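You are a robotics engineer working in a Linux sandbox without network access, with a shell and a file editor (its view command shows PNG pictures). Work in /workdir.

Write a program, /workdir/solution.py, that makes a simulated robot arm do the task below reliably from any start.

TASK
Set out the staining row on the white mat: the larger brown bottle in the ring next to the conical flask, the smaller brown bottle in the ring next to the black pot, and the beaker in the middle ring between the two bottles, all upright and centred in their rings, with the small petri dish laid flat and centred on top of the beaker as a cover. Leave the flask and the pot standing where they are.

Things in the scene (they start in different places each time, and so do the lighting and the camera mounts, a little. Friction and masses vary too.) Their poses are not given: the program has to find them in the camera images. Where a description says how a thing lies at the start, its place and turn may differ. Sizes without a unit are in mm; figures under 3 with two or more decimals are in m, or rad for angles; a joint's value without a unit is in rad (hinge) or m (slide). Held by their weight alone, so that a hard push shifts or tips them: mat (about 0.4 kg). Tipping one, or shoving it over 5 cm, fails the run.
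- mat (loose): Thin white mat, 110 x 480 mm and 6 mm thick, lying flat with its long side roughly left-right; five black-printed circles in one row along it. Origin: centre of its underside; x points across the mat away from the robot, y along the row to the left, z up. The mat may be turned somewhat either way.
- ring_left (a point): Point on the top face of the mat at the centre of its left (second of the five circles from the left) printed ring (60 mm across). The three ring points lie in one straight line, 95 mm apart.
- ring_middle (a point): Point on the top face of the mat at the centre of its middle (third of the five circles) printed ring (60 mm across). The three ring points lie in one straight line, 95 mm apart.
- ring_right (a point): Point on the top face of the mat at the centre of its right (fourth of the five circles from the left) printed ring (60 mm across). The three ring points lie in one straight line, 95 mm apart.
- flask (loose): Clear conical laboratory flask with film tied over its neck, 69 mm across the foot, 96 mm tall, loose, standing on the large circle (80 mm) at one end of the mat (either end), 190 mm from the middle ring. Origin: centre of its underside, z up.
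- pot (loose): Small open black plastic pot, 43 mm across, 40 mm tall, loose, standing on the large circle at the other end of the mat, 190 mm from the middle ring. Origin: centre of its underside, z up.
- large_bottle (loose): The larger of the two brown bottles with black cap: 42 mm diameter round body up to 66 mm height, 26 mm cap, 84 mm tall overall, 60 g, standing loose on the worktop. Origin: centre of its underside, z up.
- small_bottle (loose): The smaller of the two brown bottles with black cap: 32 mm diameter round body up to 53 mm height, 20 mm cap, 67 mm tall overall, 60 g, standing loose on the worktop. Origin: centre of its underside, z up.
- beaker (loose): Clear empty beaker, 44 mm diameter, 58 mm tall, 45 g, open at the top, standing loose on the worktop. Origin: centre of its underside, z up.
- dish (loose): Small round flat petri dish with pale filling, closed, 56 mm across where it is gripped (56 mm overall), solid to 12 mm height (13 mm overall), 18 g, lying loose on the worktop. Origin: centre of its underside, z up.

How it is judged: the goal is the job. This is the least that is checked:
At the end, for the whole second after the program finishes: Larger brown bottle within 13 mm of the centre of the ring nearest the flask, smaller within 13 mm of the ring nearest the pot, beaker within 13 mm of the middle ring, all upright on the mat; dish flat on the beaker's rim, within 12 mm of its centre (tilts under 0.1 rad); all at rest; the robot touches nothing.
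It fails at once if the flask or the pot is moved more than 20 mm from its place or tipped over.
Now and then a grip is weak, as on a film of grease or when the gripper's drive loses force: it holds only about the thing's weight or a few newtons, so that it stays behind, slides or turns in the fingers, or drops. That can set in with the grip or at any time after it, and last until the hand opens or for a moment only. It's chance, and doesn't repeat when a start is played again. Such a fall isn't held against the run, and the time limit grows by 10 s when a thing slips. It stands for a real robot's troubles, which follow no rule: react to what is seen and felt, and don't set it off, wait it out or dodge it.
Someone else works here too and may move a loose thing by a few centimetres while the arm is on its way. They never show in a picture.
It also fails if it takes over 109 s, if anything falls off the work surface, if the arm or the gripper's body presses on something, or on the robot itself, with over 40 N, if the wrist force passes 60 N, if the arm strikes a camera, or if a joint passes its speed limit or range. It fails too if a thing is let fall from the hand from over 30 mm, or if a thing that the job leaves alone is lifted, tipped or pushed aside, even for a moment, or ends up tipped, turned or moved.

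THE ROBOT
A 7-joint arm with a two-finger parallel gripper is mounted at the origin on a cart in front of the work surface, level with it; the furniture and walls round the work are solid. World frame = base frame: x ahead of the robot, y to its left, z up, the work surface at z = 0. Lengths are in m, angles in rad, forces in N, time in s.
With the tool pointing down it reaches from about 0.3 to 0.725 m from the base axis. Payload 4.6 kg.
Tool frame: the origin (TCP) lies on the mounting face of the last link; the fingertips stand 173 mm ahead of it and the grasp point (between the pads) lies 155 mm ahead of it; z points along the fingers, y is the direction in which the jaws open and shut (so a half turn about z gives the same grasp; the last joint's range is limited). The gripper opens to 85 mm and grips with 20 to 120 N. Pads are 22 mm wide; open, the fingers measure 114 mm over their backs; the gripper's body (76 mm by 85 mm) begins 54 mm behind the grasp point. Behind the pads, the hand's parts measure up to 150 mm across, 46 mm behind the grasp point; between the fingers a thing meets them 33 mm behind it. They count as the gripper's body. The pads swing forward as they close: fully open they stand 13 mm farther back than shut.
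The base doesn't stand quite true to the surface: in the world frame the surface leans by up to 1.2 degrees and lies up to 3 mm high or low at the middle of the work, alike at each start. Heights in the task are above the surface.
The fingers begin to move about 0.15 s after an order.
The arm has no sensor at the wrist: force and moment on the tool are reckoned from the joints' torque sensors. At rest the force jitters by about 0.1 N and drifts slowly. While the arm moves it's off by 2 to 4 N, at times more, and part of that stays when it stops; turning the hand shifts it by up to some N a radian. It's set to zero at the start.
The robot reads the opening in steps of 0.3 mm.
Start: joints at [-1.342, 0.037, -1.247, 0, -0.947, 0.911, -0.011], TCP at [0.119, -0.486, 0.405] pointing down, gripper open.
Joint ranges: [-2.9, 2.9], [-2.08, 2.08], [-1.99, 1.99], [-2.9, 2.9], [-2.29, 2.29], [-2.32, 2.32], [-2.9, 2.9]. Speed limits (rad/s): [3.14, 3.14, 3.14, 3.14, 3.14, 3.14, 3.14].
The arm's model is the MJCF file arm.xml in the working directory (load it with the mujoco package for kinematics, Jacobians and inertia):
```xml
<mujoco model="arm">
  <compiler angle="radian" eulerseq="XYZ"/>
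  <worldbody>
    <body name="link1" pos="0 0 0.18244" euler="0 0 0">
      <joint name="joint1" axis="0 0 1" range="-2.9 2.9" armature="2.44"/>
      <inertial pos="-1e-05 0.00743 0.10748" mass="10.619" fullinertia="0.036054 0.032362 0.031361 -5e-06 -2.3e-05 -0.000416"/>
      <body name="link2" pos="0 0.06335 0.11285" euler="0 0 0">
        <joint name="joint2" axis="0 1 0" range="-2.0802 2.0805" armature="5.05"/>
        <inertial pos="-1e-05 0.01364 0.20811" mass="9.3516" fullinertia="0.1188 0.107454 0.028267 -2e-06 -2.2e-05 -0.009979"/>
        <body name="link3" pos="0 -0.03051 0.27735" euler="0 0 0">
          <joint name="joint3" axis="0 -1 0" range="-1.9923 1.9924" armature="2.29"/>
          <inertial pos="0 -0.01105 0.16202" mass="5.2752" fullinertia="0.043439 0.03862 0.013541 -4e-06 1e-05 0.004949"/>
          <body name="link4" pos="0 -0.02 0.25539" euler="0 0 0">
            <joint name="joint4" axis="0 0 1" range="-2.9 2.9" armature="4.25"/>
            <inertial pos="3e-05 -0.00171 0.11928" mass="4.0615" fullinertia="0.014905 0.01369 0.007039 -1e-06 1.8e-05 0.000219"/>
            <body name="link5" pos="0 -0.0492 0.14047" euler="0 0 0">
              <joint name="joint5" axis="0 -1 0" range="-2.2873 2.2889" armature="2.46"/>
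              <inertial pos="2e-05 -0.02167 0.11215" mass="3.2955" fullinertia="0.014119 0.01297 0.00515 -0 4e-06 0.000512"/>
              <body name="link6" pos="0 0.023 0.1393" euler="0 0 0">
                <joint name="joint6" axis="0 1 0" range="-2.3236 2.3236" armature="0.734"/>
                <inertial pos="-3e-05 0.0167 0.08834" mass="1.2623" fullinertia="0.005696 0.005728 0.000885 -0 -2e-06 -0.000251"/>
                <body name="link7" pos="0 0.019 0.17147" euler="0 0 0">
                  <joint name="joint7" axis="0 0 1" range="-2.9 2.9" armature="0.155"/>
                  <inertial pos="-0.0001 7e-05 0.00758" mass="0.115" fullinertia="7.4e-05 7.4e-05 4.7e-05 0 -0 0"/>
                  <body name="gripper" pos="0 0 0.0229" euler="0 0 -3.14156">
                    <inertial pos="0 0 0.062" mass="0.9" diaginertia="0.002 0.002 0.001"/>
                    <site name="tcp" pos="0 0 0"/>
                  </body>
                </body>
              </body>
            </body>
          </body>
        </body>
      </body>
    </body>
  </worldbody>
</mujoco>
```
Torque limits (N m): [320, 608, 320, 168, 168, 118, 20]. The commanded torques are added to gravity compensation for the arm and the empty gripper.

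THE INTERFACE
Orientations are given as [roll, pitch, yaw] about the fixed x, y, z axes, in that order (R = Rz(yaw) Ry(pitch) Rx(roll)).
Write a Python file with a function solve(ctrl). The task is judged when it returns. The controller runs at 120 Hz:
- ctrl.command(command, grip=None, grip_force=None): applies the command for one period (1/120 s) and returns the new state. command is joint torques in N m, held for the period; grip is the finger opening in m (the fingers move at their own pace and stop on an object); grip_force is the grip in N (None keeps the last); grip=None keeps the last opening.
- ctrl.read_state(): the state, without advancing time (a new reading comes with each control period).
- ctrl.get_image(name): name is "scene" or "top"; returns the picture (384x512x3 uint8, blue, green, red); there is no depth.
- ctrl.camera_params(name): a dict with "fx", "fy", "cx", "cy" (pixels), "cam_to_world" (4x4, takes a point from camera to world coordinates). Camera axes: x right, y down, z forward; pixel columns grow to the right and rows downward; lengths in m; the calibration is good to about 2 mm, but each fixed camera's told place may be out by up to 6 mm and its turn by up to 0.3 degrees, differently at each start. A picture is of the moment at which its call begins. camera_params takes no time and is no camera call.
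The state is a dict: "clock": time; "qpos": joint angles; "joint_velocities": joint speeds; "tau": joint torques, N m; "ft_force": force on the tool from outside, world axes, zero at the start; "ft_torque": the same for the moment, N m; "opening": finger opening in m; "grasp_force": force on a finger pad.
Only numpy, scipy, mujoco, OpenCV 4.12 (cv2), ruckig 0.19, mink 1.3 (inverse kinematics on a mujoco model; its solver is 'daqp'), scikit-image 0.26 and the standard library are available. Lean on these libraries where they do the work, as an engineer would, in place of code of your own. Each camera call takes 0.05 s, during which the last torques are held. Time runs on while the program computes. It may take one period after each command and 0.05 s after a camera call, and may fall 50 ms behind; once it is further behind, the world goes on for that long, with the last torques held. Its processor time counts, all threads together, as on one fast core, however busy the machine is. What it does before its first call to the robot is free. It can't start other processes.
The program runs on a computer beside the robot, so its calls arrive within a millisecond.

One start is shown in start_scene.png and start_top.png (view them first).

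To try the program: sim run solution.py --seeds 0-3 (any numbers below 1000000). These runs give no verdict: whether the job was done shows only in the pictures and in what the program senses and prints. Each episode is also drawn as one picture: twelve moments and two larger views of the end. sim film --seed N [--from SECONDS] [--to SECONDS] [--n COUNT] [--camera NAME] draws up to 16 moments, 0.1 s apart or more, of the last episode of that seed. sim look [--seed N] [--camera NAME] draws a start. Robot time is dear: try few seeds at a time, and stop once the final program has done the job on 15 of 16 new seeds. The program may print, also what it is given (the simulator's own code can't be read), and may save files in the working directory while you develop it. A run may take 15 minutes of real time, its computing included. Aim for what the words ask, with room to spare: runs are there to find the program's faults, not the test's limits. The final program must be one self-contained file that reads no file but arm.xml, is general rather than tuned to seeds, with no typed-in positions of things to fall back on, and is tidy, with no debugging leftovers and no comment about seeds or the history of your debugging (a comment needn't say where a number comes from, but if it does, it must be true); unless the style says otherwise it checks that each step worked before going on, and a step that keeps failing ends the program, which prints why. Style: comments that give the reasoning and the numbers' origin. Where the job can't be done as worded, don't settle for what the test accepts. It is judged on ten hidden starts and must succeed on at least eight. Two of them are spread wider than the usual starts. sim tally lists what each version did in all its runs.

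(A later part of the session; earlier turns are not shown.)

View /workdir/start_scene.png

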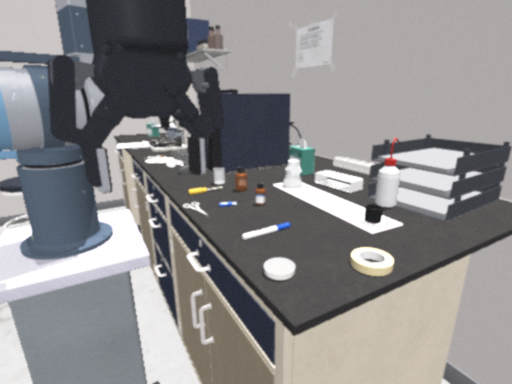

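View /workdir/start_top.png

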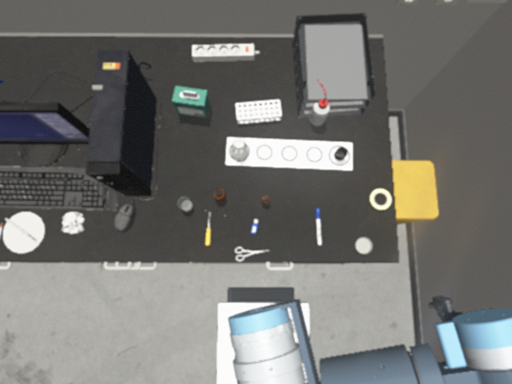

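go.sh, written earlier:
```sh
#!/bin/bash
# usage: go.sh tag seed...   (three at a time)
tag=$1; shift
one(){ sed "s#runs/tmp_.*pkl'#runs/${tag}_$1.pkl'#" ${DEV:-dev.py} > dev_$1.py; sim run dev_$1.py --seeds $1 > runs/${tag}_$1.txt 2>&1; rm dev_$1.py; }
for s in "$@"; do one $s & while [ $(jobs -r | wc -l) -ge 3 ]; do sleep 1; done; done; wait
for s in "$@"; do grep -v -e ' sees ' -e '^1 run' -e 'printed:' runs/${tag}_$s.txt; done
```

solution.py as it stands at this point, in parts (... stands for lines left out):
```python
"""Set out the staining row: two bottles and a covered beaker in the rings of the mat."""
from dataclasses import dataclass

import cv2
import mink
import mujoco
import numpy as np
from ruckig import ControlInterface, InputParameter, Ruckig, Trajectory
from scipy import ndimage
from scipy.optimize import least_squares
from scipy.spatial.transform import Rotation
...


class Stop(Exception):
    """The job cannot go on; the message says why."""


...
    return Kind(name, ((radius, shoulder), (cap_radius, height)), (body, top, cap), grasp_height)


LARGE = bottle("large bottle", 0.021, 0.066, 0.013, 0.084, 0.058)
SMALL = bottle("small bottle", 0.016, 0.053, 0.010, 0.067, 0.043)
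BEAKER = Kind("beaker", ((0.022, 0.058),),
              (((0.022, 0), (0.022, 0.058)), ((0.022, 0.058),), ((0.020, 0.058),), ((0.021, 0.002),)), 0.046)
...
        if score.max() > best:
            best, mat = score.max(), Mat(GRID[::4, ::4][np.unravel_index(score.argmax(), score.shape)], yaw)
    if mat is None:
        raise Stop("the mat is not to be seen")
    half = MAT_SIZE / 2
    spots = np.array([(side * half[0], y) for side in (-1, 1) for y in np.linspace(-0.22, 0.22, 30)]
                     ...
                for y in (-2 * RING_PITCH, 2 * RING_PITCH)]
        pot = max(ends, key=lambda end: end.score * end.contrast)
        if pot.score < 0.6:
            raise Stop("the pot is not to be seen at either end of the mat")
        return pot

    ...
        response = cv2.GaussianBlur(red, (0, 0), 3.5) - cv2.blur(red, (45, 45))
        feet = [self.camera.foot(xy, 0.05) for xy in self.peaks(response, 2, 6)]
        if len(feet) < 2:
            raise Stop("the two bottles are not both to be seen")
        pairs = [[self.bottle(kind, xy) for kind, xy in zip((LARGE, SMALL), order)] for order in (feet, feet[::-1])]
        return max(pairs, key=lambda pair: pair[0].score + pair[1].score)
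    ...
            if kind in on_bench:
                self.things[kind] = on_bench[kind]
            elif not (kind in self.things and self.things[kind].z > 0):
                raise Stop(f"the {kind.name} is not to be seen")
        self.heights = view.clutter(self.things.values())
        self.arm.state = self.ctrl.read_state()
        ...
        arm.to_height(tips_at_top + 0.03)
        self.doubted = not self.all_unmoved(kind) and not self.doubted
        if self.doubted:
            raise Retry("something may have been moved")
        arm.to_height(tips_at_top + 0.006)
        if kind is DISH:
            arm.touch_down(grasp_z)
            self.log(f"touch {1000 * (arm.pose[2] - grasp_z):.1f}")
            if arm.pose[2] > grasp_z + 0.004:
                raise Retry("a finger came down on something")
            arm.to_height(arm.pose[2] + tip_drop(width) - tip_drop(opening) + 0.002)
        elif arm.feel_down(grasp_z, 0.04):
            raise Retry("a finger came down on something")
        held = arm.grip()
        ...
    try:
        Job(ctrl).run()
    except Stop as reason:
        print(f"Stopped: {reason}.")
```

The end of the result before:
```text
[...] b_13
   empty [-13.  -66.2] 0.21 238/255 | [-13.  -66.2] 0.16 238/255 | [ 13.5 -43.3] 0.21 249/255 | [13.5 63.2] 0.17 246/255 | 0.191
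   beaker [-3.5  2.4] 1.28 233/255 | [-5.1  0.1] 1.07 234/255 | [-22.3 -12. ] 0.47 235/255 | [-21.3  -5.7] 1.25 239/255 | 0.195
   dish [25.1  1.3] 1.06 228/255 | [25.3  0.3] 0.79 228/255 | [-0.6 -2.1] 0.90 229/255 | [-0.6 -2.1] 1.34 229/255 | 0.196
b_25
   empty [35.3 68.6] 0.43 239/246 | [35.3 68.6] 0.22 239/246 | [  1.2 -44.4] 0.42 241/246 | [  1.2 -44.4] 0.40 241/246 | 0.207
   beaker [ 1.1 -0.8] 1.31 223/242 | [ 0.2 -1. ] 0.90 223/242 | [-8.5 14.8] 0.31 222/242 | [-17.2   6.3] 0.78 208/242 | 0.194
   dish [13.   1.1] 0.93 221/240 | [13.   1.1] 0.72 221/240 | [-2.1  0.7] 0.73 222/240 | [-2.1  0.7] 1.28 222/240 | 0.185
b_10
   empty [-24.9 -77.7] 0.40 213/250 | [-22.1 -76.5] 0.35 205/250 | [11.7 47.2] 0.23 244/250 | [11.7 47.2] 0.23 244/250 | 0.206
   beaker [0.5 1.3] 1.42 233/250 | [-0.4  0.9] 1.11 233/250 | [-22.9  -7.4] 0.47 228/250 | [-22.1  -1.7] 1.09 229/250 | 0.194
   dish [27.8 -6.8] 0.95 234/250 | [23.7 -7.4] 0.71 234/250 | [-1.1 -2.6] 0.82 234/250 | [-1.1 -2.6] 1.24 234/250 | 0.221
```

```bash
cd /workdir; cat > solution.py <<'E'
"""Set out the staining row: two bottles and a covered beaker in the rings of the mat.

The arm hides the bench from the top camera, so the work goes in rounds: stand back and look,
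move one thing, stand back and look again. Every look checks what has been done so far.

All planning is done in the bench frame (z = 0 on the worktop) as the top camera sees it. That
camera's told pose is off by up to about 10 mm at the bench, nearly the whole tolerance, so the
offset is learned from where the bottles turn up after they have been set down.
"""
from collections import Counter
from dataclasses import dataclass

import cv2
import mink
import mujoco
import numpy as np
from ruckig import ControlInterface, InputParameter, Ruckig, Trajectory
from scipy import ndimage
from scipy.optimize import least_squares
from scipy.spatial.transform import Rotation
from scipy.special import ndtr
from skimage.feature import peak_local_max
from skimage.graph import route_through_array


class Stop(Exception):
    """The job cannot go on; the message says why."""


class Retry(Exception):
    """A step did not work: stand back, look again and repeat it."""


# ---------------------------------------------------------------- the bench and the things on it

# The worktop's lean and height are the same at every start. This is the plane through six
# fingertip touches, which all lay within 0.05 mm of it.
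BENCH_TO_WORLD = np.eye(4)
BENCH_TO_WORLD[:3, :3] = Rotation.from_rotvec([0.0096, -0.0104, 0]).as_matrix()
BENCH_TO_WORLD[2, 3] = -0.0059

# Map of the worktop. It begins 10 mm inside the front and right edges and extends past the arm's reach.
CELL = 0.0025
GRID = np.stack(np.meshgrid(np.arange(0.30, 0.88, CELL), np.arange(-0.46, 0.56, CELL), indexing="ij"), -1)
IN_REACH = np.linalg.norm(GRID, axis=2) < 0.78
NEAR_EDGE = (GRID - GRID[0, 0]).min(2) < 0.05

MAT_SIZE = np.array([0.110, 0.480])
MAT_TOP = 0.006
RING_PITCH = 0.095
RING_RADIUS = 0.030


def unit(angle):
    return np.stack([np.cos(angle), np.sin(angle)], -1)


def at_height(xy, z):
    return np.concatenate([xy, np.full(np.shape(xy)[:-1] + (1,), z)], -1)


def distance(a, b=0.0):
    return np.linalg.norm(np.subtract(a, b), axis=-1)


CIRCLE = unit(np.linspace(0, 2 * np.pi, 24, endpoint=False))


@dataclass(frozen=True)
class Kind:
    """The shape of a round thing. Sizes are the task's; shoulders and the flask's film are judged from pictures."""
    name: str
    tiers: tuple  # (radius, top) of the cylinders that enclose it, for keeping clear of it
    parts: tuple  # convex parts with a shade of their own, each given by circles (radius, height)
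    grasp_height: float = 0.0

    @property
    def radius(self):
        return self.tiers[0][0]

    @property
    def height(self):
        return self.tiers[-1][1]


def bottle_kind(name, radius, shoulder, cap_radius, height, grasp_height):
    dome = ((radius, shoulder - 0.4 * radius), (0.85 * radius, shoulder - 0.002), (cap_radius, shoulder))
    parts = (((radius, 0), *dome), dome, ((cap_radius, shoulder), (cap_radius, height)))
    return Kind(name, ((radius, shoulder), (cap_radius, height)), parts, grasp_height)


# The tall things are held by the top 25 mm or so of the body: above the centre of mass, so that they
# hang upright in a weak grip, and with their tops clear of the palm (33 mm above the grasp point).
# At the dish's grasp height the fingertips are 2 mm above the bench.
LARGE = bottle_kind("large bottle", 0.021, 0.066, 0.013, 0.084, 0.058)
SMALL = bottle_kind("small bottle", 0.016, 0.053, 0.010, 0.067, 0.043)
BEAKER = Kind("beaker", ((0.022, 0.058),),
              (((0.022, 0), (0.022, 0.058)), ((0.022, 0.058),), ((0.020, 0.058),), ((0.021, 0.002),)), 0.046)
DISH = Kind("dish", ((0.028, 0.013),), (((0.028, 0), (0.028, 0.013)),), 0.0155)
POT = Kind("pot", ((0.0215, 0.040),), (((0.019, 0), (0.0215, 0.040)),))
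FLASK = Kind("flask", ((0.0345, 0.030), (0.029, 0.075), (0.022, 0.096)),
             (((0.0345, 0.003), (0.0345, 0.010), (0.018, 0.080)), ((0.019, 0.096),)))
BOTTLES = (SMALL, LARGE)
RIM_Z = MAT_TOP + BEAKER.height


@dataclass
class Thing:
    """A thing standing with the centre of its underside at (xy, z); score is how well it matched a picture."""
    kind: Kind
    xy: np.ndarray
    z: float
    score: float = 0.0

    def points(self, part=None):
        circles = part or sum(self.kind.parts, ())
        return np.vstack([at_height(self.xy + radius * CIRCLE, self.z + height) for radius, height in circles])


@dataclass
class Mat:
    centre: np.ndarray
    yaw: float

    def axes(self):
        return unit(self.yaw + np.array([0, np.pi / 2]))

    def local(self, xy):
        return (xy - self.centre) @ self.axes().T

    def point(self, local):
        return self.centre + np.asarray(local) @ self.axes()

    def depth(self, xy):
        """How far inside the mat's edge a point lies; negative outside."""
        margin = MAT_SIZE / 2 - np.abs(self.local(xy))
        return np.minimum(margin[..., 0], margin[..., 1])

    def floor(self, xy):
        return MAT_TOP if self.depth(xy) > 0 else 0.0

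    def corners(self):
        return at_height(self.point(MAT_SIZE / 2 * [[1, 1], [1, -1], [-1, -1], [-1, 1]]), MAT_TOP)


# ---------------------------------------------------------------- seeing

BLUR = 0.9  # width of an edge in the pictures, in pixels


class Camera:
    def __init__(self, params):
        intrinsics = np.array([[params["fx"], 0, params["cx"]], [0, params["fy"], params["cy"]], [0, 0, 1]])
        bench_to_camera = np.linalg.inv(params["cam_to_world"]) @ BENCH_TO_WORLD
        self.matrix = intrinsics @ bench_to_camera[:3]
        self.position = np.linalg.inv(bench_to_camera)[:3, 3]
        self.grid_pixels = self.project(at_height(GRID, 0))

    def project(self, points):
        homogeneous = points @ self.matrix[:, :3].T + self.matrix[:, 3]
        return homogeneous[..., :2] / homogeneous[..., 2:]

    def rectify(self, image):
        return sample(image, self.grid_pixels)

    def along_ray(self, xy, z, new_z):
        """Where the line of sight through (xy, z) passes at another height."""
        return xy + (self.position[:2] - xy) * (new_z - z) / (self.position[2] - z)

    def depth(self, points, pixels):
        """How far inside the outline of the points' convex hull the pixels lie; negative outside."""
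        hull = cv2.convexHull(self.project(points).astype("f4"))[:, 0].astype(float)
        edges = np.roll(hull, -1, 0) - hull
        normals = edges[:, ::-1] * [-1, 1] / (distance(edges)[:, None] + 1e-9)
        return (pixels @ normals.T - (hull * normals).sum(1)).min(1)

    def pixels(self, points, margin):
        """The pixels inside that outline, widened by a margin."""
        outline = self.project(points)
        low, high = np.floor(outline.min(0) - margin), outline.max(0) + margin + 1
        pixels = np.mgrid[low[0]:high[0], low[1]:high[1]].reshape(2, -1).T
        return pixels[self.depth(points, pixels) > -margin]

    def mask(self, points, margin, shape):
        mask = np.zeros(shape, bool)
        columns, rows = np.clip(self.pixels(points, margin), 0, np.array(shape[::-1]) - 1).astype(int).T
        mask[rows, columns] = True
        return mask

    def shifted(self, image, pixels, point, shifts):
        """The image at the pixels, once for each shift of the point that they surround."""
        return sample(image, pixels + (self.project(point + shifts) - self.project(point))[:, None])


def sample(image, pixels):
    return cv2.remap(image, pixels.astype("f4"), None, cv2.INTER_CUBIC, borderMode=cv2.BORDER_REPLICATE)


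def redness(picture):
    """About 40 for brown glass, 0 for any grey, and below 0 for yellow."""
    return picture.astype("f4") @ np.float32([0.4, -1.4, 1.0])


def disc(diameter):
    size = int(diameter / CELL) | 1
    return cv2.getStructuringElement(cv2.MORPH_ELLIPSE, (size, size))


def square(step, count):
    """Offsets on a square lattice, count steps to each side; the middle entry is zero."""
    return np.mgrid[-count:count + 1, -count:count + 1].reshape(2, -1).T * step


def match(camera, image, thing, shifts, bloom=0.0, robust=False):
    """For each shift of the thing, the share of the image's variance round it that its shape explains.

    The shades of the background and of each part are fitted, so the lighting drops out. The thing must
    stand out upwards in the first channel. Bloom is how many pixels a bright background eats into it.
    """
    pixels = camera.pixels(thing.points(), 3)
    depths = np.column_stack([camera.depth(thing.points(part), pixels) for part in thing.kind.parts])
    outline = ndtr((depths.max(1) - bloom) / BLUR)
    basis = np.column_stack([np.ones(len(pixels)), outline, outline[:, None] * ndtr(depths[:, 1:] / BLUR)])
    seen = np.atleast_3d(camera.shifted(image, pixels, np.r_[thing.xy, thing.z + thing.kind.height / 2], shifts))
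    ridge = np.diag([0] + [0.5] * len(thing.kind.parts))  # parts can coincide when seen from straight above

    def fit_shades(weight):
        return np.linalg.solve((basis.T * weight) @ basis + ridge, basis.T * weight) @ seen

    weight = np.ones(len(pixels))
    if robust:  # discount labels and neighbours: whatever the unshifted shape cannot explain
        middle = len(shifts) // 2
        miss = basis @ fit_shades(weight)[middle] - seen[middle]
        weight = 1 / (1 + 4 * (miss ** 2).sum(1) / (seen[middle].var(0).sum() + 1e-3))
    shades = fit_shades(weight)
    drawn = basis @ shades
    spread = (weight @ (seen - (weight @ seen)[:, None] / weight.sum()) ** 2).sum(1)
    score = 1 - ((weight @ (drawn - seen) ** 2).sum(1) + 1e-3) / (spread + 1e-3)
    return score * (drawn[..., 0] @ outline / outline.sum() > shades[:, 0, 0])


def fit(camera, image, thing, bloom=0.0):
    """The best match within 16 mm of a guess, to a third of a millimetre."""
    for shifts, robust in ((square(0.002, 8), False), (square(0.001, 3), True), (square(0.0003, 3), True)):
        best = match(camera, image, thing, at_height(shifts, 0), bloom, robust).argmax()
        thing = Thing(thing.kind, thing.xy + shifts[best], thing.z)
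    thing.score = match(camera, image, thing, np.zeros((1, 3)), bloom)[0]
    return thing


def find_mat(camera, grey):
    """Search for a bright rectangle with a dark border, then fit it to the edges (the rings can wash out)."""
    bright = (camera.rectify(grey)[::4, ::4] > 150).astype("f4")
    offsets = np.mgrid[-20:21, -27:28].transpose(1, 2, 0) * 4 * CELL
    best, mat = 0.6, None
    for yaw in np.radians(np.arange(-45, 46, 3)):
        depth = Mat(np.zeros(2), yaw).depth(offsets)
        kernel = (depth > 0) * 2.0 - (depth > -0.02)
        score = cv2.filter2D(bright, -1, kernel, borderType=cv2.BORDER_CONSTANT) / (depth > 0).sum()
        if score.max() > best:
            best, mat = score.max(), Mat(GRID[::4, ::4][np.unravel_index(score.argmax(), score.shape)], yaw)
    if mat is None:
        raise Stop("the mat is not to be seen")
    half = MAT_SIZE / 2
    spots = np.array([(side * half[0], y) for side in (-1, 1) for y in np.linspace(-0.22, 0.22, 30)]
                     + [(x, side * half[1]) for side in (-1, 1) for x in np.linspace(-0.04, 0.04, 12)])
    outward = np.sign(spots) * (np.abs(spots) == half)
    steps = np.linspace(-0.014, 0.014, 29)
    for _ in range(3):
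        across = mat.point(spots[:, None] + steps[:, None] * outward[:, None])
        fall = np.clip(-np.diff(sample(grey, camera.project(at_height(across, MAT_TOP)))), 0, None) ** 2
        edge = mat.point(spots + outward * (fall @ (steps[1:] + steps[:-1]) / 2 / (fall.sum(1) + 1e-6))[:, None])
        # The last two unknowns take up the bloom, which makes the mat look about 2 mm larger all round.
        pose = least_squares(
            lambda p: ((Mat(p[:2], p[2]).local(edge) - spots) * outward).sum(1) - np.abs(outward) @ p[3:],
            [*mat.centre, mat.yaw, 0, 0], loss="cauchy", f_scale=0.001, ftol=1e-3).x
        mat = Mat(pose[:2], pose[2])
    return mat


class TopView:
    """One picture from the top camera, and the things to be found in it."""

    def __init__(self, camera, picture):
        self.camera = camera
        self.picture = picture.astype("f4")
        grey = self.picture @ np.full(3, 1 / 3, "f4")
        self.mat = find_mat(camera, grey)
        self.mat_mask = camera.mask(self.mat.corners(), 2.5, grey.shape)
        inner = camera.mask(self.mat.corners(), -2, grey.shape)
        self.white = float(np.percentile(grey[inner], 80))
        # Glare lightens the bench unevenly, so its shade is taken locally, over 150 mm.
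        bench = cv2.medianBlur(np.where(self.mat_mask, np.median(camera.rectify(grey)), grey).astype("u1"), 41)
        self.light = np.clip(grey - bench, 0, None) * ~self.mat_mask  # lighter than the bench
        self.dark = np.clip(self.white - grey, 0, None) * inner  # darker than the mat
        self.red = redness(picture)

    def pot(self):
        black = np.clip(self.dark - 70, 0, None)  # shadows on the mat are 50 to 100 darker than it, the pot 200
        guesses = [Thing(POT, self.mat.point([0, end * 2 * RING_PITCH]), MAT_TOP) for end in (-1, 1)]
        guess = max(guesses, key=lambda pot: black[self.camera.mask(pot.points(), 3, black.shape)].sum())
        pot = fit(self.camera, black, guess, bloom=0.5)
        if pot.score < 0.6:
            raise Stop("the pot is not to be seen at either end of the mat")
        return pot

    def flask(self, pot, side_camera, side_picture):
        """The flask does not always stand on its circle, so it is looked for along its half of the row.

        From above it is a faint grey cone that a shadow can mimic; from the side it is white, but poorly
        placed in depth. Both views vote, and its own circle gets the benefit of the doubt.
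        """
        outward = -np.sign(self.mat.local(pot.xy)[1]) * self.mat.axes()[1]
        cone = np.minimum(cv2.morphologyEx(self.dark, cv2.MORPH_OPEN, np.ones((3, 3))), 40)  # without printed lines
        white = side_picture.min(2).astype("f4")
        nearby = at_height(np.outer(np.linspace(-0.005, 0.005, 11), outward), 0)
        slack = np.mgrid[-4:5, 0:1, -3:4].reshape(3, -1).T * 0.003  # the two cameras disagree by about this much
        options = []
        for along in np.arange(2 * RING_PITCH, 0.02, -0.01):
            flask = Thing(FLASK, self.mat.centre + along * outward, MAT_TOP)
            above = match(self.camera, cone, flask, nearby)
            aside = match(side_camera, white, flask, slack).max()
            neck = flask.points(((0.029, 0.045), (0.027, 0.070), (0.018, 0.096)))
            filled = (side_camera.shifted(white, side_camera.pixels(neck, -1), neck[0], slack) > 140).mean(1).max()
            score = above.max() + 0.7 * aside + 2 * filled + 0.15 * (not options)
            options.append(Thing(FLASK, flask.xy + nearby[above.argmax(), :2], MAT_TOP, score))
        return max(options, key=lambda option: option.score)

    def peaks(self, response, count, least):
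        cells = peak_local_max(response * IN_REACH, min_distance=10, num_peaks=count, threshold_abs=least,
                               exclude_border=False)
        return [GRID[tuple(cell)] for cell in cells]

    def bottles(self):
        """The two reddest spots, named in whichever way fits their sizes better."""
        red = np.maximum(self.camera.rectify(self.red), -5)
        spots = self.peaks(cv2.GaussianBlur(red, (0, 0), 3.5) - cv2.blur(red, (45, 45)), 2, 6)
        if len(spots) < 2:
            raise Stop("the two bottles are not both to be seen")
        feet = [self.camera.along_ray(xy, 0, 0.05) for xy in spots]  # the shoulder is what shows red
        pairs = [[self.bottle(kind, xy) for kind, xy in zip(BOTTLES, order)] for order in (feet, feet[::-1])]
        return max(pairs, key=lambda pair: pair[0].score + pair[1].score)

    def bottle(self, kind, xy):
        if self.mat.depth(xy) < 0.02:
            return fit(self.camera, self.red, Thing(kind, xy, self.mat.floor(xy)))
        # The mat shows through the glass and bleeds over its edge; redness alone is then off by over 10 mm.
        image = np.dstack([np.clip(self.dark - 70, 0, None), 1.5 * self.red])
        return fit(self.camera, image, Thing(kind, xy, MAT_TOP), bloom=1.0)

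    def glass_on_bench(self):
        """The beaker and the dish, where they are on the bench. They score over 0.9, clutter under 0.65."""
        blobs = cv2.morphologyEx(self.camera.rectify(self.light), cv2.MORPH_OPEN, disc(0.028))  # wider than a pen
        fits = [max((fit(self.camera, self.light, Thing(kind, xy, 0.0)) for kind in (BEAKER, DISH)),
                    key=lambda thing: thing.score) for xy in self.peaks(cv2.GaussianBlur(blobs, (0, 0), 4), 5, 15)]
        return {thing.kind: thing for thing in sorted(fits, key=lambda thing: thing.score) if thing.score > 0.8}

    def glass_on_mat(self, guess, earlier, others):
        """The beaker or the dish within 60 mm of a guess, given a picture from before it was there.

        On white they are fainter than their own shadows. But the beaker's foot and the dish's lid each
        show as a disc of one even shade, a little darker than the mat, inside an outline that has changed
        since the earlier picture. They score over 1.1, a spot without them under 0.7.
        """
        kind = guess.kind
        radius, height = (0.028, 0.007) if kind is DISH else (0.021, 0.002)
        inside = np.vstack([CIRCLE * (radius - 0.007), CIRCLE[::2] * (radius - 0.011), CIRCLE[::4] * radius * 0.3])
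        around = np.vstack([CIRCLE * (radius + 0.002), CIRCLE * (radius + 0.006)])
        changed = np.clip(np.abs(self.picture - earlier).max(2) / 12, 0, 1)
        for shifts in (square(0.003, 20), square(0.001, 3)):
            centres = guess.xy + shifts
            face, surround = (sample(self.picture, self.camera.project(at_height(centres[:, None] + spots,
                                                                                 guess.z + height)))
                              for spots in (inside, around))
            shade = face.mean(1, keepdims=True)
            uneven, distinct = (np.clip(np.abs(seen - shade).max(2) / 14, 0, 1).mean(1) for seen in (face, surround))
            pixels = self.camera.pixels(guess.points(), 3.5)
            depth = self.camera.depth(guess.points(), pixels)
            change = self.camera.shifted(changed, pixels, np.r_[guess.xy, guess.z], at_height(shifts, 0))
            score = distinct - uneven + change[:, depth > 0].mean(1) - 0.8 * change[:, depth < -1].mean(1)
            score *= np.abs(self.white - shade.mean((1, 2)) - 25) < 20
            for other in others:
                score *= distance(centres, other.xy) > other.kind.radius + kind.radius - 0.005
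            guess = Thing(kind, centres[score.argmax()], guess.z, score.max())
        return guess if guess.score > 0.85 else None

    def heights(self, things):
        """Height map of everything else. One picture gives no heights, so they are taken on the safe side:
        40 mm for slim clutter, 400 mm for anything bulky. The computer is as dark as the bench, but bluer."""
        blue = cv2.blur(self.picture[..., 0] - self.picture[..., 2], (3, 3))
        other = ((self.light > 20) | (blue > np.median(self.camera.rectify(blue)) + 5)) & ~self.mat_mask
        for thing in things:
            other &= ~self.camera.mask(thing.points(), 2.5, other.shape)
        other = (self.camera.rectify(other.astype("f4")) > 0.5).astype("u1")
        bulky = cv2.morphologyEx(other, cv2.MORPH_OPEN, disc(0.045)) * ~NEAR_EDGE
        return np.maximum.reduce([other * 0.04, bulky * 0.4, (self.mat.depth(GRID) > 0) * MAT_TOP])


def looks_unmoved(camera, before, after, thing, others):
    """Whether the thing is plainly at the same pixels in two pictures. False if it is hidden.

    The arm's shadow must not count as a change, nor a bright pen nearby as sameness: bottles are compared
    by redness, glass by clipped local contrast. Things left alone correlate above 0.9.
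    """
    pixels = camera.pixels(thing.points(), 4)
    whole = len(pixels)
    for other in others:
        if distance(other.xy, camera.position[:2]) < distance(thing.xy, camera.position[:2]):
            pixels = pixels[camera.depth(other.points(), pixels) < -2]
    if len(pixels) < 0.4 * whole:
        return False

    def pattern(picture, shifts):
        if thing.kind in BOTTLES:
            image = np.maximum(redness(picture), 0)
        else:
            image = np.log1p(picture[..., 1].astype("f4"))
            image = np.clip(image - cv2.GaussianBlur(image, (0, 0), 2.5), -0.12, 0.12)
        seen = sample(image, pixels + shifts[:, None])
        seen -= seen.mean(1, keepdims=True)
        return seen / (distance(seen)[:, None] + 1e-6)

    shifts = square(0.5, 6)
    likeness = pattern(after, shifts) @ pattern(before, np.zeros((1, 2)))[0]
    return likeness[len(shifts) // 2] > 0.85 and distance(shifts[likeness.argmax()]) < 0.9


# ---------------------------------------------------------------- moving

DT = 1 / 120
GRASP_POINT = 0.155
FULL_OPENING = 0.085
GRIP_FORCE = 35.0  # the pads swing forward as they squeeze, which at this force presses 20 N on the bench


def tip_drop(opening):
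    """How far the fingertips reach below the grasp point: 18 mm shut and 5 mm fully open, along an arc."""
    return 0.018 - 0.013 * (opening / FULL_OPENING) ** 2.5


class Arm:
    """Moves the hand, pointing down. A pose is the grasp point and the direction of the jaws: (x, y, z, yaw)."""

    def __init__(self, ctrl):
        self.ctrl = ctrl
        self.model = mujoco.MjModel.from_xml_path("arm.xml")
        self.model.opt.gravity[:] = 0  # the robot compensates for it
        self.data = mujoco.MjData(self.model)
        self.inertia = np.zeros((7, 7))
        self.plan = mink.Configuration(self.model)
        self.hand_task = mink.FrameTask("tcp", "site", 1.0, 1.0)
        # The spare degree of freedom keeps the elbow and wrist near their start posture.
        self.posture_task = mink.PostureTask(self.model, [0, 2e-3, 2e-3, 2e-3, 2e-3, 2e-3, 0])
        self.limits = [mink.ConfigurationLimit(self.model, gain=0.1, min_distance_from_limits=0.04)]
        self.state = ctrl.read_state()
        self.plan.update(self.state["qpos"])
        self.posture_task.set_target(self.state["qpos"])
        self.speeds = np.zeros(7)
        self.integral = np.zeros(7)
        self.opening = FULL_OPENING
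        self.offset = np.zeros(2)  # where the top camera sees a point, less where it is
        tool = self.plan.get_transform_frame_to_world("tcp", "site").as_matrix()
        point = np.linalg.solve(BENCH_TO_WORLD, tool @ [0, 0, GRASP_POINT, 1])
        self.pose = np.r_[point[:3], np.arctan2(tool[1, 1], tool[0, 1])]

    def set_offset(self, offset):
        self.pose[:2] += offset - self.offset
        self.offset = offset

    def tool_frame(self, pose):
        frame = np.eye(4)
        frame[:3, :3] = Rotation.from_euler("xz", [np.pi, pose[3] + np.pi / 2]).as_matrix()
        frame[:3, 3] = pose[:3] - np.r_[self.offset, 0] - GRASP_POINT * frame[:3, 2]
        return BENCH_TO_WORLD @ frame

    def step(self, pose=None):
        """One period of computed-torque control, towards a pose or holding the last."""
        target, speeds = self.plan.q, np.zeros(7)
        if pose is not None:
            self.pose = np.array(pose)
            self.hand_task.set_target(mink.SE3.from_matrix(self.tool_frame(self.pose)))
            speeds = mink.solve_ik(self.plan, [self.hand_task, self.posture_task], DT, "daqp", damping=1e-4,
                                   limits=self.limits)
            self.plan.integrate_inplace(speeds, DT)
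        error = target - self.state["qpos"]
        lag = (speeds + self.speeds) / 2 - self.state["joint_velocities"]
        self.integral = np.clip(self.integral + error * DT, -0.001, 0.001)  # takes out the joints' friction
        rate = 28.0  # rad/s: stiff enough to track within 1.5 mm, and slow beside the control rate
        accel = (np.clip((speeds - self.speeds) / DT, -15, 15)
                 + rate ** 2 * (error + 6 * self.integral) + 1.8 * rate * lag)
        self.speeds = speeds
        self.data.qpos[:], self.data.qvel[:] = self.state["qpos"], speeds
        mujoco.mj_forward(self.model, self.data)
        mujoco.mj_fullM(self.model, self.data, self.inertia)
        self.state = self.ctrl.command(self.inertia @ accel + self.data.qfrc_bias, self.opening, GRIP_FORCE)

    def wait(self, seconds):
        for _ in range(round(seconds / DT)):
            self.step()

    def rest(self):
        """Settle and leave no torque on, since the last one is held through pictures and computing."""
        self.wait(0.12)
        self.state = self.ctrl.command(np.zeros(7))

    def follow(self, path, speed, accel, alarm=None):
        """Move through the poses with limited jerk. If the alarm goes, brake hard and return False."""
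        path = np.vstack([self.pose, path])
        # Turning the last joint counts as distance, scaled so that it stays below 1.8 rad/s.
        wrist = (path[:, 3] - np.arctan2(path[:, 1], path[:, 0])) * speed / 1.8
        along = np.r_[0, np.cumsum(distance(np.diff(np.column_stack([path[:, :3], wrist]), axis=0)) + 1e-9)]
        order, profile = InputParameter(1), Trajectory(1)
        order.target_position = [along[-1]]
        order.max_velocity, order.max_acceleration, order.max_jerk = [speed], [accel], [10 * accel]
        Ruckig(1).calculate(order, profile)
        self.state = self.ctrl.read_state()
        time, braking = 0.0, False
        while time < profile.duration:
            time += DT
            now = profile.at_time(min(time, profile.duration))
            self.step([np.interp(now[0][0], along, column) for column in path.T])
            if not braking and alarm and alarm():
                order.current_position, order.current_velocity, order.current_acceleration = now
                order.control_interface = ControlInterface.Velocity
                order.max_acceleration, order.max_jerk = [3.0], [300.0]
                Ruckig(1).calculate(order, profile)
                time, braking = 0.0, True
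        return not braking

    def to_height(self, z, speed=0.3, accel=2.0, alarm=None):
        return self.follow(np.r_[self.pose[:2], z, self.pose[3]], speed, accel, alarm)

    def swing_to(self, xy, z, yaw):
        """Travel on an arc round the base; a straight line could cut inside the arm's reach."""
        def polar(pose):
            return [np.hypot(*pose[:2]), np.arctan2(pose[1], pose[0]), *pose[2:]]

        arc = np.linspace(polar(self.pose), polar([*xy, z, yaw]), 300)
        self.follow(np.column_stack([arc[:, :1] * unit(arc[:, 1]), arc[:, 2:]])[1:], 0.7, 1.8)

    def descend(self, z, speed, alarm=lambda: False):
        """Go down to a height; return False if the hand met something first, or the alarm went.

        The force reading wanders by up to 4 N in motion, so contact is a step of 5 N above its recent level.
        """
        forces = [self.ctrl.read_state()["ft_force"][2]]

        def touching():
            forces.append(self.state["ft_force"][2])
            return forces[-1] - np.median(forces[-40:]) > 5.0 or forces[-1] - forces[0] > 12.0 or alarm()

        return self.to_height(z, speed, 0.6, touching)

    def settled_opening(self):
        widths = []
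        while len(widths) < 1.2 / DT and (len(widths) < 15 or np.ptp(widths[-15:]) > 0.0004):
            self.step()
            widths.append(self.state["opening"])
        return widths[-1]

    def move_jaws(self, opening):
        """Open or close, and return the opening at which the fingers stop."""
        self.opening = opening
        self.wait(0.2)  # they start 0.15 s after the order
        return self.settled_opening()


# ---------------------------------------------------------------- keeping clear

def hand_gaps(pose, opening, xy, top):
    """Horizontal distance from the hand to posts at xy, counting only the parts that come lower than their tops."""
    half = opening / 2
    # From and to along the jaws, half width and lower face of: fingers, links, palm and body.
    boxes = [(half, half + 0.015, 0.012, -tip_drop(opening)), (half, half + 0.033, 0.020, 0.020),
             (0.0, half + 0.033, 0.020, 0.033), (0.0, 0.043, 0.038, 0.054)]
    along, aside = np.abs((xy - pose[:2]) @ unit(pose[3] + np.array([0, np.pi / 2])).T).T
    gap = np.ones(len(xy))
    for inner, outer, half_width, bottom in boxes:
        box = np.hypot(np.maximum(0, np.maximum(inner - along, along - outer)), np.maximum(0, aside - half_width))
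        gap = np.where(top > pose[2] + bottom - 0.004, np.minimum(gap, box), gap)
    return gap


def clearance(pose, opening, things, held=None):
    """Least gap from the hand, and the kind of thing it holds, to the things."""
    x, y, radius, top = np.array([(*t.xy, radius, t.z + top) for t in things for radius, top in t.kind.tiers]).T
    xy = np.column_stack([x, y])
    gap = hand_gaps(pose, opening, xy, top)
    if held:
        beside = top > pose[2] - held.grasp_height - 0.004
        gap = np.where(beside, np.minimum(gap, distance(xy, pose[:2]) - held.radius), gap)
    return (gap - radius).min()


def best_yaw(point, opening, things, heights, preferred):
    """The jaws' direction at a grasp point that keeps best clear of things and clutter, and the gap it leaves."""
    near = (heights > 0) & (distance(GRID, point[:2]) < 0.11)
    options = []
    for turn in np.radians(np.arange(-90, 90, 7.5)):
        pose = np.r_[point, preferred + turn]
        room = clearance(pose, opening, things)
        crowding = (np.clip(1 - hand_gaps(pose, opening, GRID[near], heights[near]) / 0.016, 0, 1) ** 2).sum()
        options.append((crowding + 300 * max(0, 1 - room / 0.025) ** 2 + 1.5 * turn ** 2, pose[3], room))
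    _, yaw, room = min(options)
    last_joint = np.arctan2(point[1], point[0]) - np.pi / 2 - yaw
    if abs(last_joint) > 2.3:  # its range is 2.9, and half a turn gives the same grasp
        yaw += np.pi * np.round(last_joint / np.pi)
    return yaw, room


def route(start, goal, held, things, heights):
    """A smooth line for carrying low, and for each point of it whether the thing could be put down there.

    It goes round tall things, with extra room for those on the bench, which someone may shift. So that
    a drop does no harm, it also shuns the clutter and the bench's edges.
    """
    grid, heights, cell = GRID[::2, ::2], heights[::2, ::2], 2 * CELL
    to_tall, to_any = (ndimage.distance_transform_edt(heights <= limit) * cell for limit in (0.1, MAT_TOP))
    for thing in things:
        gap = distance(grid, thing.xy) - thing.kind.radius
        to_any = np.minimum(to_any, gap)
        if thing.kind is not DISH:
            to_tall = np.minimum(to_tall, gap + (0.025 if thing.z > 0 else 0))
    spare = to_any - held.radius
    cost = (1 + 60 * np.clip(1 - to_tall / 0.095, 0, None) ** 3 + 3 * np.clip(1 - spare / 0.015, 0, 1)
            + 10 * NEAR_EDGE[::2, ::2] + 100 * ~IN_REACH[::2, ::2])
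    ends = [tuple(np.maximum(np.round((xy - grid[0, 0]) / cell).astype(int), 0)) for xy in (start, goal)]
    cells, _ = route_through_array(cost, *ends, geometric=True)
    line = np.vstack([start, grid[tuple(np.transpose(cells))][1:-1], goal])
    fine = np.linspace(0, len(line) - 1, 10 * len(line))
    line = np.column_stack([np.interp(fine, range(len(line)), column) for column in line.T])
    padded = np.pad(line, ((120, 120), (0, 0)), mode="reflect", reflect_type="odd")  # keeps the ends in place
    line = ndimage.gaussian_filter1d(padded, 30, axis=0)[120:-120]
    return line, ndimage.map_coordinates(spare, (line - grid[0, 0]).T / cell, order=1) > 0.015


# ---------------------------------------------------------------- the job

# The small bottle goes first, before the camera's offset is known: its ring has the most room round it.
ORDER = (SMALL, LARGE, BEAKER, DISH)
PARK = (0.19, -0.34), 0.26, -2.6  # beside the bench, where the arm hides none of it from either camera
TRAVEL_Z = 0.145  # the fingertips pass 25 mm above the flask
# Things are carried with their undersides this high. It is little enough that a dropped thing tends to stay
# upright, yet one that slides down leaves the pads, which shows in the opening, before it can drag on the mat.
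CARRY_GAP = 0.036
FLASK_GAP = 0.003  # least gap left between the flask and its neighbour
# Bottles are located to about 2 mm, and are set down again if off by more than the fine tolerance, time
# permitting. Glass on the white mat is located to about 5 mm only.
FINE_TOLERANCE, TOLERANCE = 0.004, 0.008
TIME_LIMIT, ROUND_TIME = 109.0, 14.0
MAX_TRIES = 5


class Job:
    def __init__(self, ctrl):
        self.ctrl = ctrl
        self.arm = Arm(ctrl)
        self.cameras = [Camera(ctrl.camera_params(name)) for name in ("top", "scene")]
        self.pictures = self.mat = self.heights = None  # from the last look
        self.things = {}
        self.earlier = {}  # for the beaker and the dish, the last top picture with it on the bench
        self.felt = None  # the thing just set down, if it was felt to stand at the right height
        self.doubted = False  # whether the last approach was broken off for another look
        self.placings = []
        self.accepted = set()
        self.tries = Counter()

    def say(self, text):
        print(f"{self.arm.state['clock']:5.1f} s  {text}")

    def others(self, *kinds):
        return [thing for thing in self.things.values() if thing.kind not in kinds]

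    # ------------------------------------------------------------ looking

    def take_pictures(self):
        self.arm.rest()
        return self.ctrl.get_image("top"), self.ctrl.get_image("scene")

    def look(self):
        self.pictures = self.take_pictures()
        view = TopView(self.cameras[0], self.pictures[0])
        self.mat = view.mat
        if not self.things:
            self.things[POT] = view.pot()
            self.things[FLASK] = view.flask(self.things[POT], self.cameras[1], self.pictures[1])
        self.things.update({bottle.kind: bottle for bottle in view.bottles()})
        on_bench = view.glass_on_bench()
        for kind in (DISH, BEAKER):
            if kind in on_bench:
                self.things[kind], self.earlier[kind] = on_bench[kind], view.picture
            elif kind not in self.things:
                raise Stop(f"the {kind.name} is not to be seen")
            elif kind is DISH or self.things[DISH].z < RIM_Z:  # a covered beaker is hidden
                self.things[kind] = self.find_on_mat(view, kind)
        self.felt = None
        self.heights = view.heights(self.things.values())

    def find_on_mat(self, view, kind):
        last = self.things[kind]
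        seen = view.glass_on_mat(last, self.earlier[kind], self.others(BEAKER, DISH))
        if seen is None:
            if kind is not self.felt and kind not in self.accepted:
                raise Stop(f"the {kind.name} is no longer to be seen standing; it may have tipped over")
            return last
        if kind is BEAKER:  # the arm knows where it left it better than the camera can tell
            return last if distance(seen.xy, last.xy) < TOLERANCE else Thing(kind, seen.xy, self.mat.floor(seen.xy))
        on_rim, on_mat = (view.camera.along_ray(seen.xy, seen.z, z) for z in (RIM_Z, MAT_TOP))
        if distance(on_rim, self.things[BEAKER].xy) < BEAKER.radius:
            return Thing(DISH, on_rim, RIM_Z)
        return Thing(DISH, on_mat, self.mat.floor(on_mat))

    def nothing_moved(self, kind):
        """With the hand over a thing: does one camera or the other see it, and all on the bench, where they were?"""
        views = list(zip(self.cameras, self.pictures, self.take_pictures()))
        return all(any(looks_unmoved(*view, thing, self.others(thing.kind)) for view in views)
                   for thing in self.things.values() if thing.kind is kind or thing.z == 0)

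    def calibrate(self, pick_yaw, place_yaw, miss):
        """Learn the top camera's offset from how far a bottle is seen from where it was meant to be put.

        The jaws centre a thing along their direction, but across it the error in the offset stays in the
        hand and turns with it. So miss = (I - across_at_place across_at_pick') (true - assumed offset).
        """
        gain = np.eye(2) - np.outer(unit(place_yaw + np.pi / 2), unit(pick_yaw + np.pi / 2))
        self.placings.append((gain, miss + gain @ self.arm.offset))
        # The first residual is the prior: offsets are about six times the size of the noise in a miss.
        self.arm.set_offset(least_squares(
            lambda offset: np.concatenate([offset / 6] + [g @ offset - seen for g, seen in self.placings]),
            self.arm.offset, loss="soft_l1", f_scale=0.002).x)

    # ------------------------------------------------------------ deciding

    def ring(self, kind):
        flask_side = np.sign(self.mat.local(self.things[FLASK].xy)[1])
        return self.mat.point([0, {LARGE: 1, BEAKER: 0, SMALL: -1}[kind] * flask_side * RING_PITCH])

    def goal(self, kind):
        """Where the thing belongs, giving way to the flask if need be; None if the flask takes up its ring."""
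        if kind is DISH:
            return self.goal(BEAKER) and Thing(DISH, self.things[BEAKER].xy, RIM_Z)
        ring, flask = self.ring(kind), self.things[FLASK].xy
        overlap = max(0, FLASK.radius + FLASK_GAP + kind.radius - distance(ring, flask))
        if overlap > RING_RADIUS / 2:
            return None
        return Thing(kind, ring + overlap * (ring - flask) / distance(ring, flask), MAT_TOP)

    def in_place(self, kind):
        thing, goal = self.things[kind], self.goal(kind)
        rounds_left = len(ORDER) - len(self.accepted) + 2  # two in hand for mishaps
        can_refine = (kind in BOTTLES and kind not in self.accepted and self.tries[kind] < 4
                      and self.arm.state["clock"] + rounds_left * ROUND_TIME < TIME_LIMIT)
        return thing.z == goal.z and distance(thing.xy, goal.xy) < (FINE_TOLERANCE if can_refine else TOLERANCE)

    def plan_grasp(self, kind):
        """The opening and yaw to come down with, and the gap that leaves to the neighbours."""
        thing = self.things[kind]
        # The dish is the one thing for which the fingers go down among the clutter, so they open less.
        opening = 2 * kind.radius + (0.020 if kind is DISH else 0.036)
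        # Things are set down with the jaws across the mat. The first is picked up with them along it,
        # since a quarter turn shows both components of the camera's offset.
        preferred = self.mat.yaw - (np.pi if self.placings else np.pi / 2 + self.tries[kind] * np.pi / 8)
        point = np.r_[thing.xy, thing.z + kind.grasp_height]
        others = self.others(kind, BEAKER) if thing.z == RIM_Z else self.others(kind)
        return opening, *best_yaw(point, opening, others, self.heights, preferred)

    def next_task(self):
        """The next kind to move, with its grasp, or None when there is nothing left that can be done."""
        wanted = [kind for kind in ORDER if self.goal(kind)]
        self.accepted = {kind for kind in wanted if self.in_place(kind)}
        to_do = [kind for kind in wanted if kind not in self.accepted]
        for kind in to_do:
            if self.tries[kind] >= MAX_TRIES:
                raise Stop(f"the {kind.name} is not in its place after {MAX_TRIES} tries")
            opening, yaw, room = self.plan_grasp(kind)
            if room > 0.002 and not (kind is DISH and BEAKER in to_do):
                return kind, opening, yaw
        if to_do:
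            raise Stop(f"there is no room for the fingers round the {to_do[0].name}")
        return None

    # ------------------------------------------------------------ handling

    def approach(self, kind, opening, yaw):
        """Bring the open fingers down round the thing, with a last look from just above it."""
        arm, thing = self.arm, self.things[kind]
        arm.opening = opening
        arm.swing_to(thing.xy, TRAVEL_Z, yaw)
        tips_at_top = thing.z + kind.height + tip_drop(opening)
        arm.to_height(tips_at_top + 0.03)
        # A doubt that comes again straight after a fresh look only means that the hand is in the way.
        self.doubted = not self.doubted and not self.nothing_moved(kind)
        if self.doubted:
            raise Retry("something may have been moved")
        arm.to_height(tips_at_top + 0.006)
        if not arm.descend(thing.z + kind.grasp_height, 0.04):
            raise Retry("a finger came down on something")

    def grip(self, kind):
        # A good grip reads 1 to 3 mm less than the thing's width, as the pads give.
        width = self.arm.move_jaws(0.0)
        if abs(width - 2 * kind.radius + 0.002) > 0.003:
            self.arm.move_jaws(2 * kind.radius + 0.022)
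            raise Retry(f"the fingers closed to {1000 * width:.0f} mm")

    def carry(self, kind, goal):
        """Lift the thing and take it to above its goal; return False if the grip gave way before that."""
        arm, others = self.arm, self.others(kind)
        width, start = arm.state["opening"], arm.pose.copy()
        end_z = goal.z + kind.grasp_height
        arm.rest()
        across = self.mat.yaw + np.pi * np.round((start[3] - self.mat.yaw) / np.pi)
        yaw, _ = best_yaw(np.r_[goal.xy, end_z], width + 0.022, others, self.heights, across)
        line, free = route(start[:2], goal.xy, kind, self.others(kind, BEAKER if kind is DISH else kind), self.heights)
        free = (free & (self.mat.depth(line) < -kind.radius - 0.015)) | (distance(line, start[:2]) < 0.003)
        # Only the dish has to climb. It does so late, but is up before the fingers reach the beaker.
        low = kind.grasp_height + CARRY_GAP
        high = max(low, end_z + 0.018)
        climb = np.clip((0.19 - distance(line, goal.xy)) / 0.11, 0, 1)
        path = np.column_stack([line, low + (high - low) * climb ** 2 * (3 - 2 * climb),
                                np.linspace(start[3], yaw, len(line))])
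        if min(clearance(pose, width, others, kind) for pose in path[::len(path) // 80 + 1]) < 0.002:
            path[:, 2] = kind.grasp_height + MAT_TOP + FLASK.height + 0.012  # no way round, so go over

        def giving_way():
            # A grip that is weak but still holds is carried on to a spot where the thing can be put down.
            weak = arm.state["grasp_force"] < 0.4 * GRIP_FORCE
            return self.has_slipped(width) or (weak and free[distance(line, arm.pose[:2]).argmin()])

        return arm.to_height(path[0, 2], 0.12, 0.6, giving_way) and arm.follow(path, 0.15, 0.5, giving_way)

    def has_slipped(self, width):
        return abs(self.arm.state["opening"] - width) > 0.003

    def put_down(self, kind, z, width):
        """Lower whatever is still in the hand until it stands, and only then let go."""
        arm, end_z = self.arm, z + kind.grasp_height
        self.things[kind] = Thing(kind, arm.pose[:2].copy(), z)
        for _ in range(2):  # once more if it slides on the way, as the fingers may catch a bottle by its cap
            held = arm.settled_opening()
            if held < 0.01:
                raise Retry("it fell from the fingers")
            # It may hang lower than it was gripped, so contact is watched for all the way. Met at
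            # 12 mm/s, the bench pushes back with about 10 N.
            for stage_z, speed in ((end_z + 0.004, 0.035), (end_z - 0.004, 0.012)):
                if not arm.descend(stage_z, speed, lambda: self.has_slipped(held)):
                    break
            if not self.has_slipped(held):
                break
        slipped = self.has_slipped(width)
        if not slipped and arm.pose[2] < end_z + 0.008:
            self.felt = kind
        arm.to_height(arm.pose[2] + 0.0003)  # takes the load off
        arm.move_jaws(2 * kind.radius + 0.022)
        if slipped:
            raise Retry("it slid in the fingers")

    def transfer(self, kind, opening, yaw):
        """Take one thing to its goal; return where it was aimed and the yaws it was picked and placed with."""
        arm, goal = self.arm, self.goal(kind)
        self.approach(kind, opening, yaw)
        for _ in range(3):
            self.grip(kind)
            width = arm.state["opening"]
            if self.carry(kind, goal):
                self.put_down(kind, goal.z, width)
                return goal.xy, yaw, arm.pose[3]
            self.say(f"{kind.name}: the grip gave way")
            start = self.things[kind]
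            floor = start.z if distance(start.xy, arm.pose[:2]) < 0.01 else self.mat.floor(arm.pose[:2])
            self.put_down(kind, floor, width)
            if self.felt is not kind:
                break
            arm.to_height(floor + kind.grasp_height)  # it stands between the fingers, so grip afresh
        raise Retry("it could not be held")

    def run(self):
        self.look()
        while task := self.next_task():
            kind, placing = task[0], None
            try:
                placing = self.transfer(*task)
            except Retry as reason:
                self.say(f"{kind.name}: {reason}; looking again")
            self.tries[kind] += not self.doubted
            self.arm.to_height(max(TRAVEL_Z, self.arm.pose[2]))
            self.arm.swing_to(*PARK)
            self.look()
            if placing:
                aim, pick_yaw, place_yaw = placing
                miss = self.things[kind].xy - aim
                self.say(f"{kind.name}: set down, seen {1000 * distance(miss):.1f} mm from its aim")
                if kind in BOTTLES and distance(miss) < 0.025:  # more than the camera's offset could cause
                    self.calibrate(pick_yaw, place_yaw, miss)
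        self.report()

    def report(self):
        faults = []
        for kind in (SMALL, LARGE, BEAKER):
            goal = self.goal(kind)
            if goal is None:
                faults.append(f"the flask stands in the {kind.name}'s ring, so the {kind.name} was left on the bench")
            elif distance(goal.xy, self.ring(kind)) > FINE_TOLERANCE:
                off = 1000 * distance(self.things[kind].xy, self.ring(kind))
                faults.append(f"the flask is in the way, so the {kind.name} stands {off:.0f} mm off centre")
        self.say("NOT done as worded: " + "; ".join(faults) if faults else "the row is set out")


def solve(ctrl):
    cv2.setNumThreads(1)
    try:
        Job(ctrl).run()
    except Stop as reason:
        print(f"Stopped: {reason}.")
E
cat > dev.py <<'E'
import sys, pickle, time, traceback, os
sys.path.insert(0,'/workdir')
import numpy as np, solution
INJECT=0
class Rec:
    def __init__(s,c): s.c=c; s.ims=[]; s.log=[]; s.drop=None; s.st=None
    def command(s,tau,grip=None,grip_force=None):
        if s.drop and s.drop[0]<=s.st['clock']<s.drop[0]+.22 and grip==0: grip=s.drop[1]
        s.st=st=s.c.command(tau,grip,grip_force)
        s.log.append(np.r_[st['clock'],st['qpos'],st['ft_force'],st['ft_torque'],st['opening'],st['grasp_force'],-1 if grip is None else grip]); return st
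    def read_state(s): return s.c.read_state()
    def camera_params(s,n): return s.c.camera_params(n)
    def get_image(s,n):
        t=s.c.read_state()['clock']; i=s.c.get_image(n); s.ims.append((t,n,i)); return i
J=solution.Job
look0,carry0,cal0,put0=J.look,J.carry,J.calibrate,J.put_down
def look(s):
    look0(s); s.say('sees '+'; '.join(f"{t.kind.name} {np.round(t.xy*1000,1)} z{t.z*1000:.0f} {t.score:.2f}" for t in s.things.values()))
def cal(s,*a): cal0(s,*a); s.say(f'   offset {np.round(s.arm.offset*1000,1)}')
done=set(); rng=np.random.default_rng()
def carry(s,kind,goal):
    if INJECT and kind not in done and rng.random()<INJECT:
        done.add(kind); T=1.2+np.linalg.norm(goal.xy-s.arm.pose[:2])/.15
        s.ctrl.drop=(s.arm.state['clock']+rng.uniform(.6,T),s.arm.state['opening']+.004); s.say(f'   INJECT {kind.name} at {s.ctrl.drop[0]:.2f}')
    return carry0(s,kind,goal)
J.look,J.carry,J.calibrate=look,carry,cal
def solve(ctrl):
    r=Rec(ctrl)
    try: solution.solve(r)
    except Exception: traceback.print_exc(file=sys.stdout)
    pickle.dump(dict(ims=r.ims,log=np.array(r.log),top_p=ctrl.camera_params('top'),scene_p=ctrl.camera_params('scene')),open(f'runs/tmp_.pkl','wb'))
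E
cat > /tmp/chk.py <<'E'
import sys,pickle,time; sys.path.insert(0,'/workdir')
from solution import *
cv2.setNumThreads(1)
for s in range(30):
    d=pickle.load(open(f'/workdir/data/s{s}.pkl','rb')); cam=Camera(d['top_p']); t=time.time()
    v=TopView(cam,d['top'][0]); pot=v.pot(); th=[pot,v.flask(pot,Camera(d['scene_p']),d['scene'][0]),*v.bottles()]; g=v.glass_on_bench(); th+=[g[BEAKER],g[DISH]]
    print(s,[round(float(x.score),2) for x in th],v.mat.local(th[1].xy).round(3),round(time.time()-t,2))
E
OMP_NUM_THREADS=1 python3 /tmp/chk.py && ./go.sh c 1 2 18
```

```text
0 [0.89, 2.95, 0.91, 0.95, 0.98, 0.94] [ 0.    -0.123] 0.39
1 [0.89, 2.71, 0.94, 0.95, 0.99, 0.95] [ 0.    -0.165] 0.38
2 [0.9, 2.66, 0.94, 0.92, 0.98, 0.96] [ 0.    -0.121] 0.36
3 [0.9, 3.0, 0.95, 0.93, 0.98, 0.96] [-0.    -0.187] 0.38
4 [0.87, 2.91, 0.92, 0.95, 0.98, 0.98] [-0.    -0.188] 0.37
5 [0.9, 3.21, 0.94, 0.95, 0.98, 0.99] [-0.     0.187] 0.36
6 [0.91, 3.14, 0.94, 0.96, 0.98, 0.98] [0.    0.189] 0.36
7 [0.89, 3.16, 0.94, 0.96, 0.99, 0.97] [-0.    -0.185] 0.34
8 [0.91, 3.23, 0.93, 0.96, 0.95, 0.98] [0.    0.189] 0.3
9 [0.89, 3.14, 0.91, 0.95, 0.98, 0.98] [-0.     0.189] 0.31
10 [0.93, 3.13, 0.91, 0.95, 0.97, 0.97] [-0.    -0.185] 0.44
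11 [0.94, 2.85, 0.9, 0.9, 0.99, 0.96] [0.    0.151] 0.43
12 [0.88, 2.98, 0.92, 0.93, 0.98, 0.97] [-0.   -0.19] 0.46
13 [0.91, 3.1, 0.93, 0.94, 0.99, 0.96] [-0.    -0.185] 0.45
14 [0.92, 3.06, 0.94, 0.93, 0.99, 0.96] [0.    0.189] 0.39
15 [0.9, 3.12, 0.93, 0.95, 0.97, 0.98] [-0.     0.188] 0.41
16 [0.89, 3.12, 0.93, 0.94, 0.98, 0.97] [ 0.    -0.188] 0.41
17 [0.91, 3.2, 0.93, 0.95, 0.98, 0.98] [-0.    0.17] 0.35
18 [0.9, 3.27, 0.96, 0.95, 0.99, 0.95] [0.    0.186] 0.32
19 [0.9, 3.24, 0.94, 0.95, 0.98, 0.97] [0.    0.189] 0.34
20 [0.93, 2.68, 0.81, 0.83, 0.97, 0.92] [0.    0.195] 0.32
21 [0.89, 3.15, 0.93, 0.95, 0.99, 0.97] [0.   0.19] 0.3
22 [0.91, 3.2, 0.93, 0.95, 0.99, 0.97] [-0.    0.17] 0.32
23 [0.94, 2.61, 0.9, 0.89, 0.97, 0.96] [-0.    -0.191] 0.35
24 [0.9, 3.1, 0.95, 0.95, 0.99, 0.98] [ 0.    -0.165] 0.33
25 [0.95, 2.75, 0.93, 0.93, 0.97, 0.97] [ 0.    -0.152] 0.35
26 [0.91, 3.26, 0.94, 0.94, 0.99, 0.98] [0.    0.188] 0.34
27 [0.91, 3.08, 0.93, 0.96, 0.98, 0.96] [ 0.    -0.064] 0.32
28 [0.89, 2.98, 0.93, 0.95, 0.99, 0.96] [ 0.    -0.189] 0.31
29 [0.89, 3.09, 0.95, 0.95, 0.99, 0.96] [-0.    -0.188] 0.36
seed 1: ran (62.24 s, 2.39 s of it while the program computed)
  peaks (forces smoothed over 0.04 s; joint_speed as a share of its limit): {'wrist_N': 27.41, 'joint_speed': 0.49}
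     12.6 s  small bottle: set down, seen 12.2 mm from its aim
     12.6 s     offset [-5.2  6.6]
     22.8 s  small bottle: set down, seen 1.0 mm from its aim
     22.8 s     offset [-5.   6.8]
     33.9 s  large bottle: set down, seen 2.4 mm from its aim
     33.9 s     offset [-5.2  6.5]
     47.7 s  beaker: set down, seen 0.0 mm from its aim
     52.0 s  dish: the grip gave way
     60.3 s  dish: set down, seen 2.2 mm from its aim
     60.3 s  the row is set out
seed 1 drawn, picture: /workdir/pics/film_41_1.png
seed 2: ran (51.82 s, 1.35 s of it while the program computed)
  peaks (forces smoothed over 0.04 s; joint_speed as a share of its limit): {'wrist_N': 29.79, 'joint_speed': 0.49}; upsets: ['large_bottle was moved 19 mm at 7.8 s']
     13.4 s  small bottle: set down, seen 7.6 mm from its aim
     13.4 s     offset [ 5.2 -0.8]
     23.8 s  small bottle: set down, seen 0.8 mm from its aim
     23.8 s     offset [ 5.2 -0.8]
     37.7 s  beaker: set down, seen 0.0 mm from its aim
     41.8 s  dish: the grip gave way
     50.3 s  dish: set down, seen 1.0 mm from its aim
     50.3 s  NOT done as worded: the flask stands in the large bottle's ring, so the large bottle was left on the bench
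seed 2 drawn, picture: /workdir/pics/film_42_2.png
seed 18: ran (54.43 s, 2.03 s of it while the program computed)
  peaks (forces smoothed over 0.04 s; joint_speed as a share of its limit): {'wrist_N': 29.93, 'joint_speed': 0.51}; upsets: ['large_bottle was moved 35 mm at 13.7 s']
     12.1 s  small bottle: set down, seen 1.2 mm from its aim
     12.1 s     offset [1.2 1.8]
     14.6 s  large bottle: something may have been moved; looking again
     28.8 s  large bottle: set down, seen 2.2 mm from its aim
     28.8 s     offset [0.6 0.9]
     42.1 s  beaker: set down, seen 0.0 mm from its aim
     52.6 s  dish: set down, seen 6.7 mm from its aim
     52.6 s  the row is set out
seed 18 drawn, picture: /workdir/pics/film_43_18.png
```

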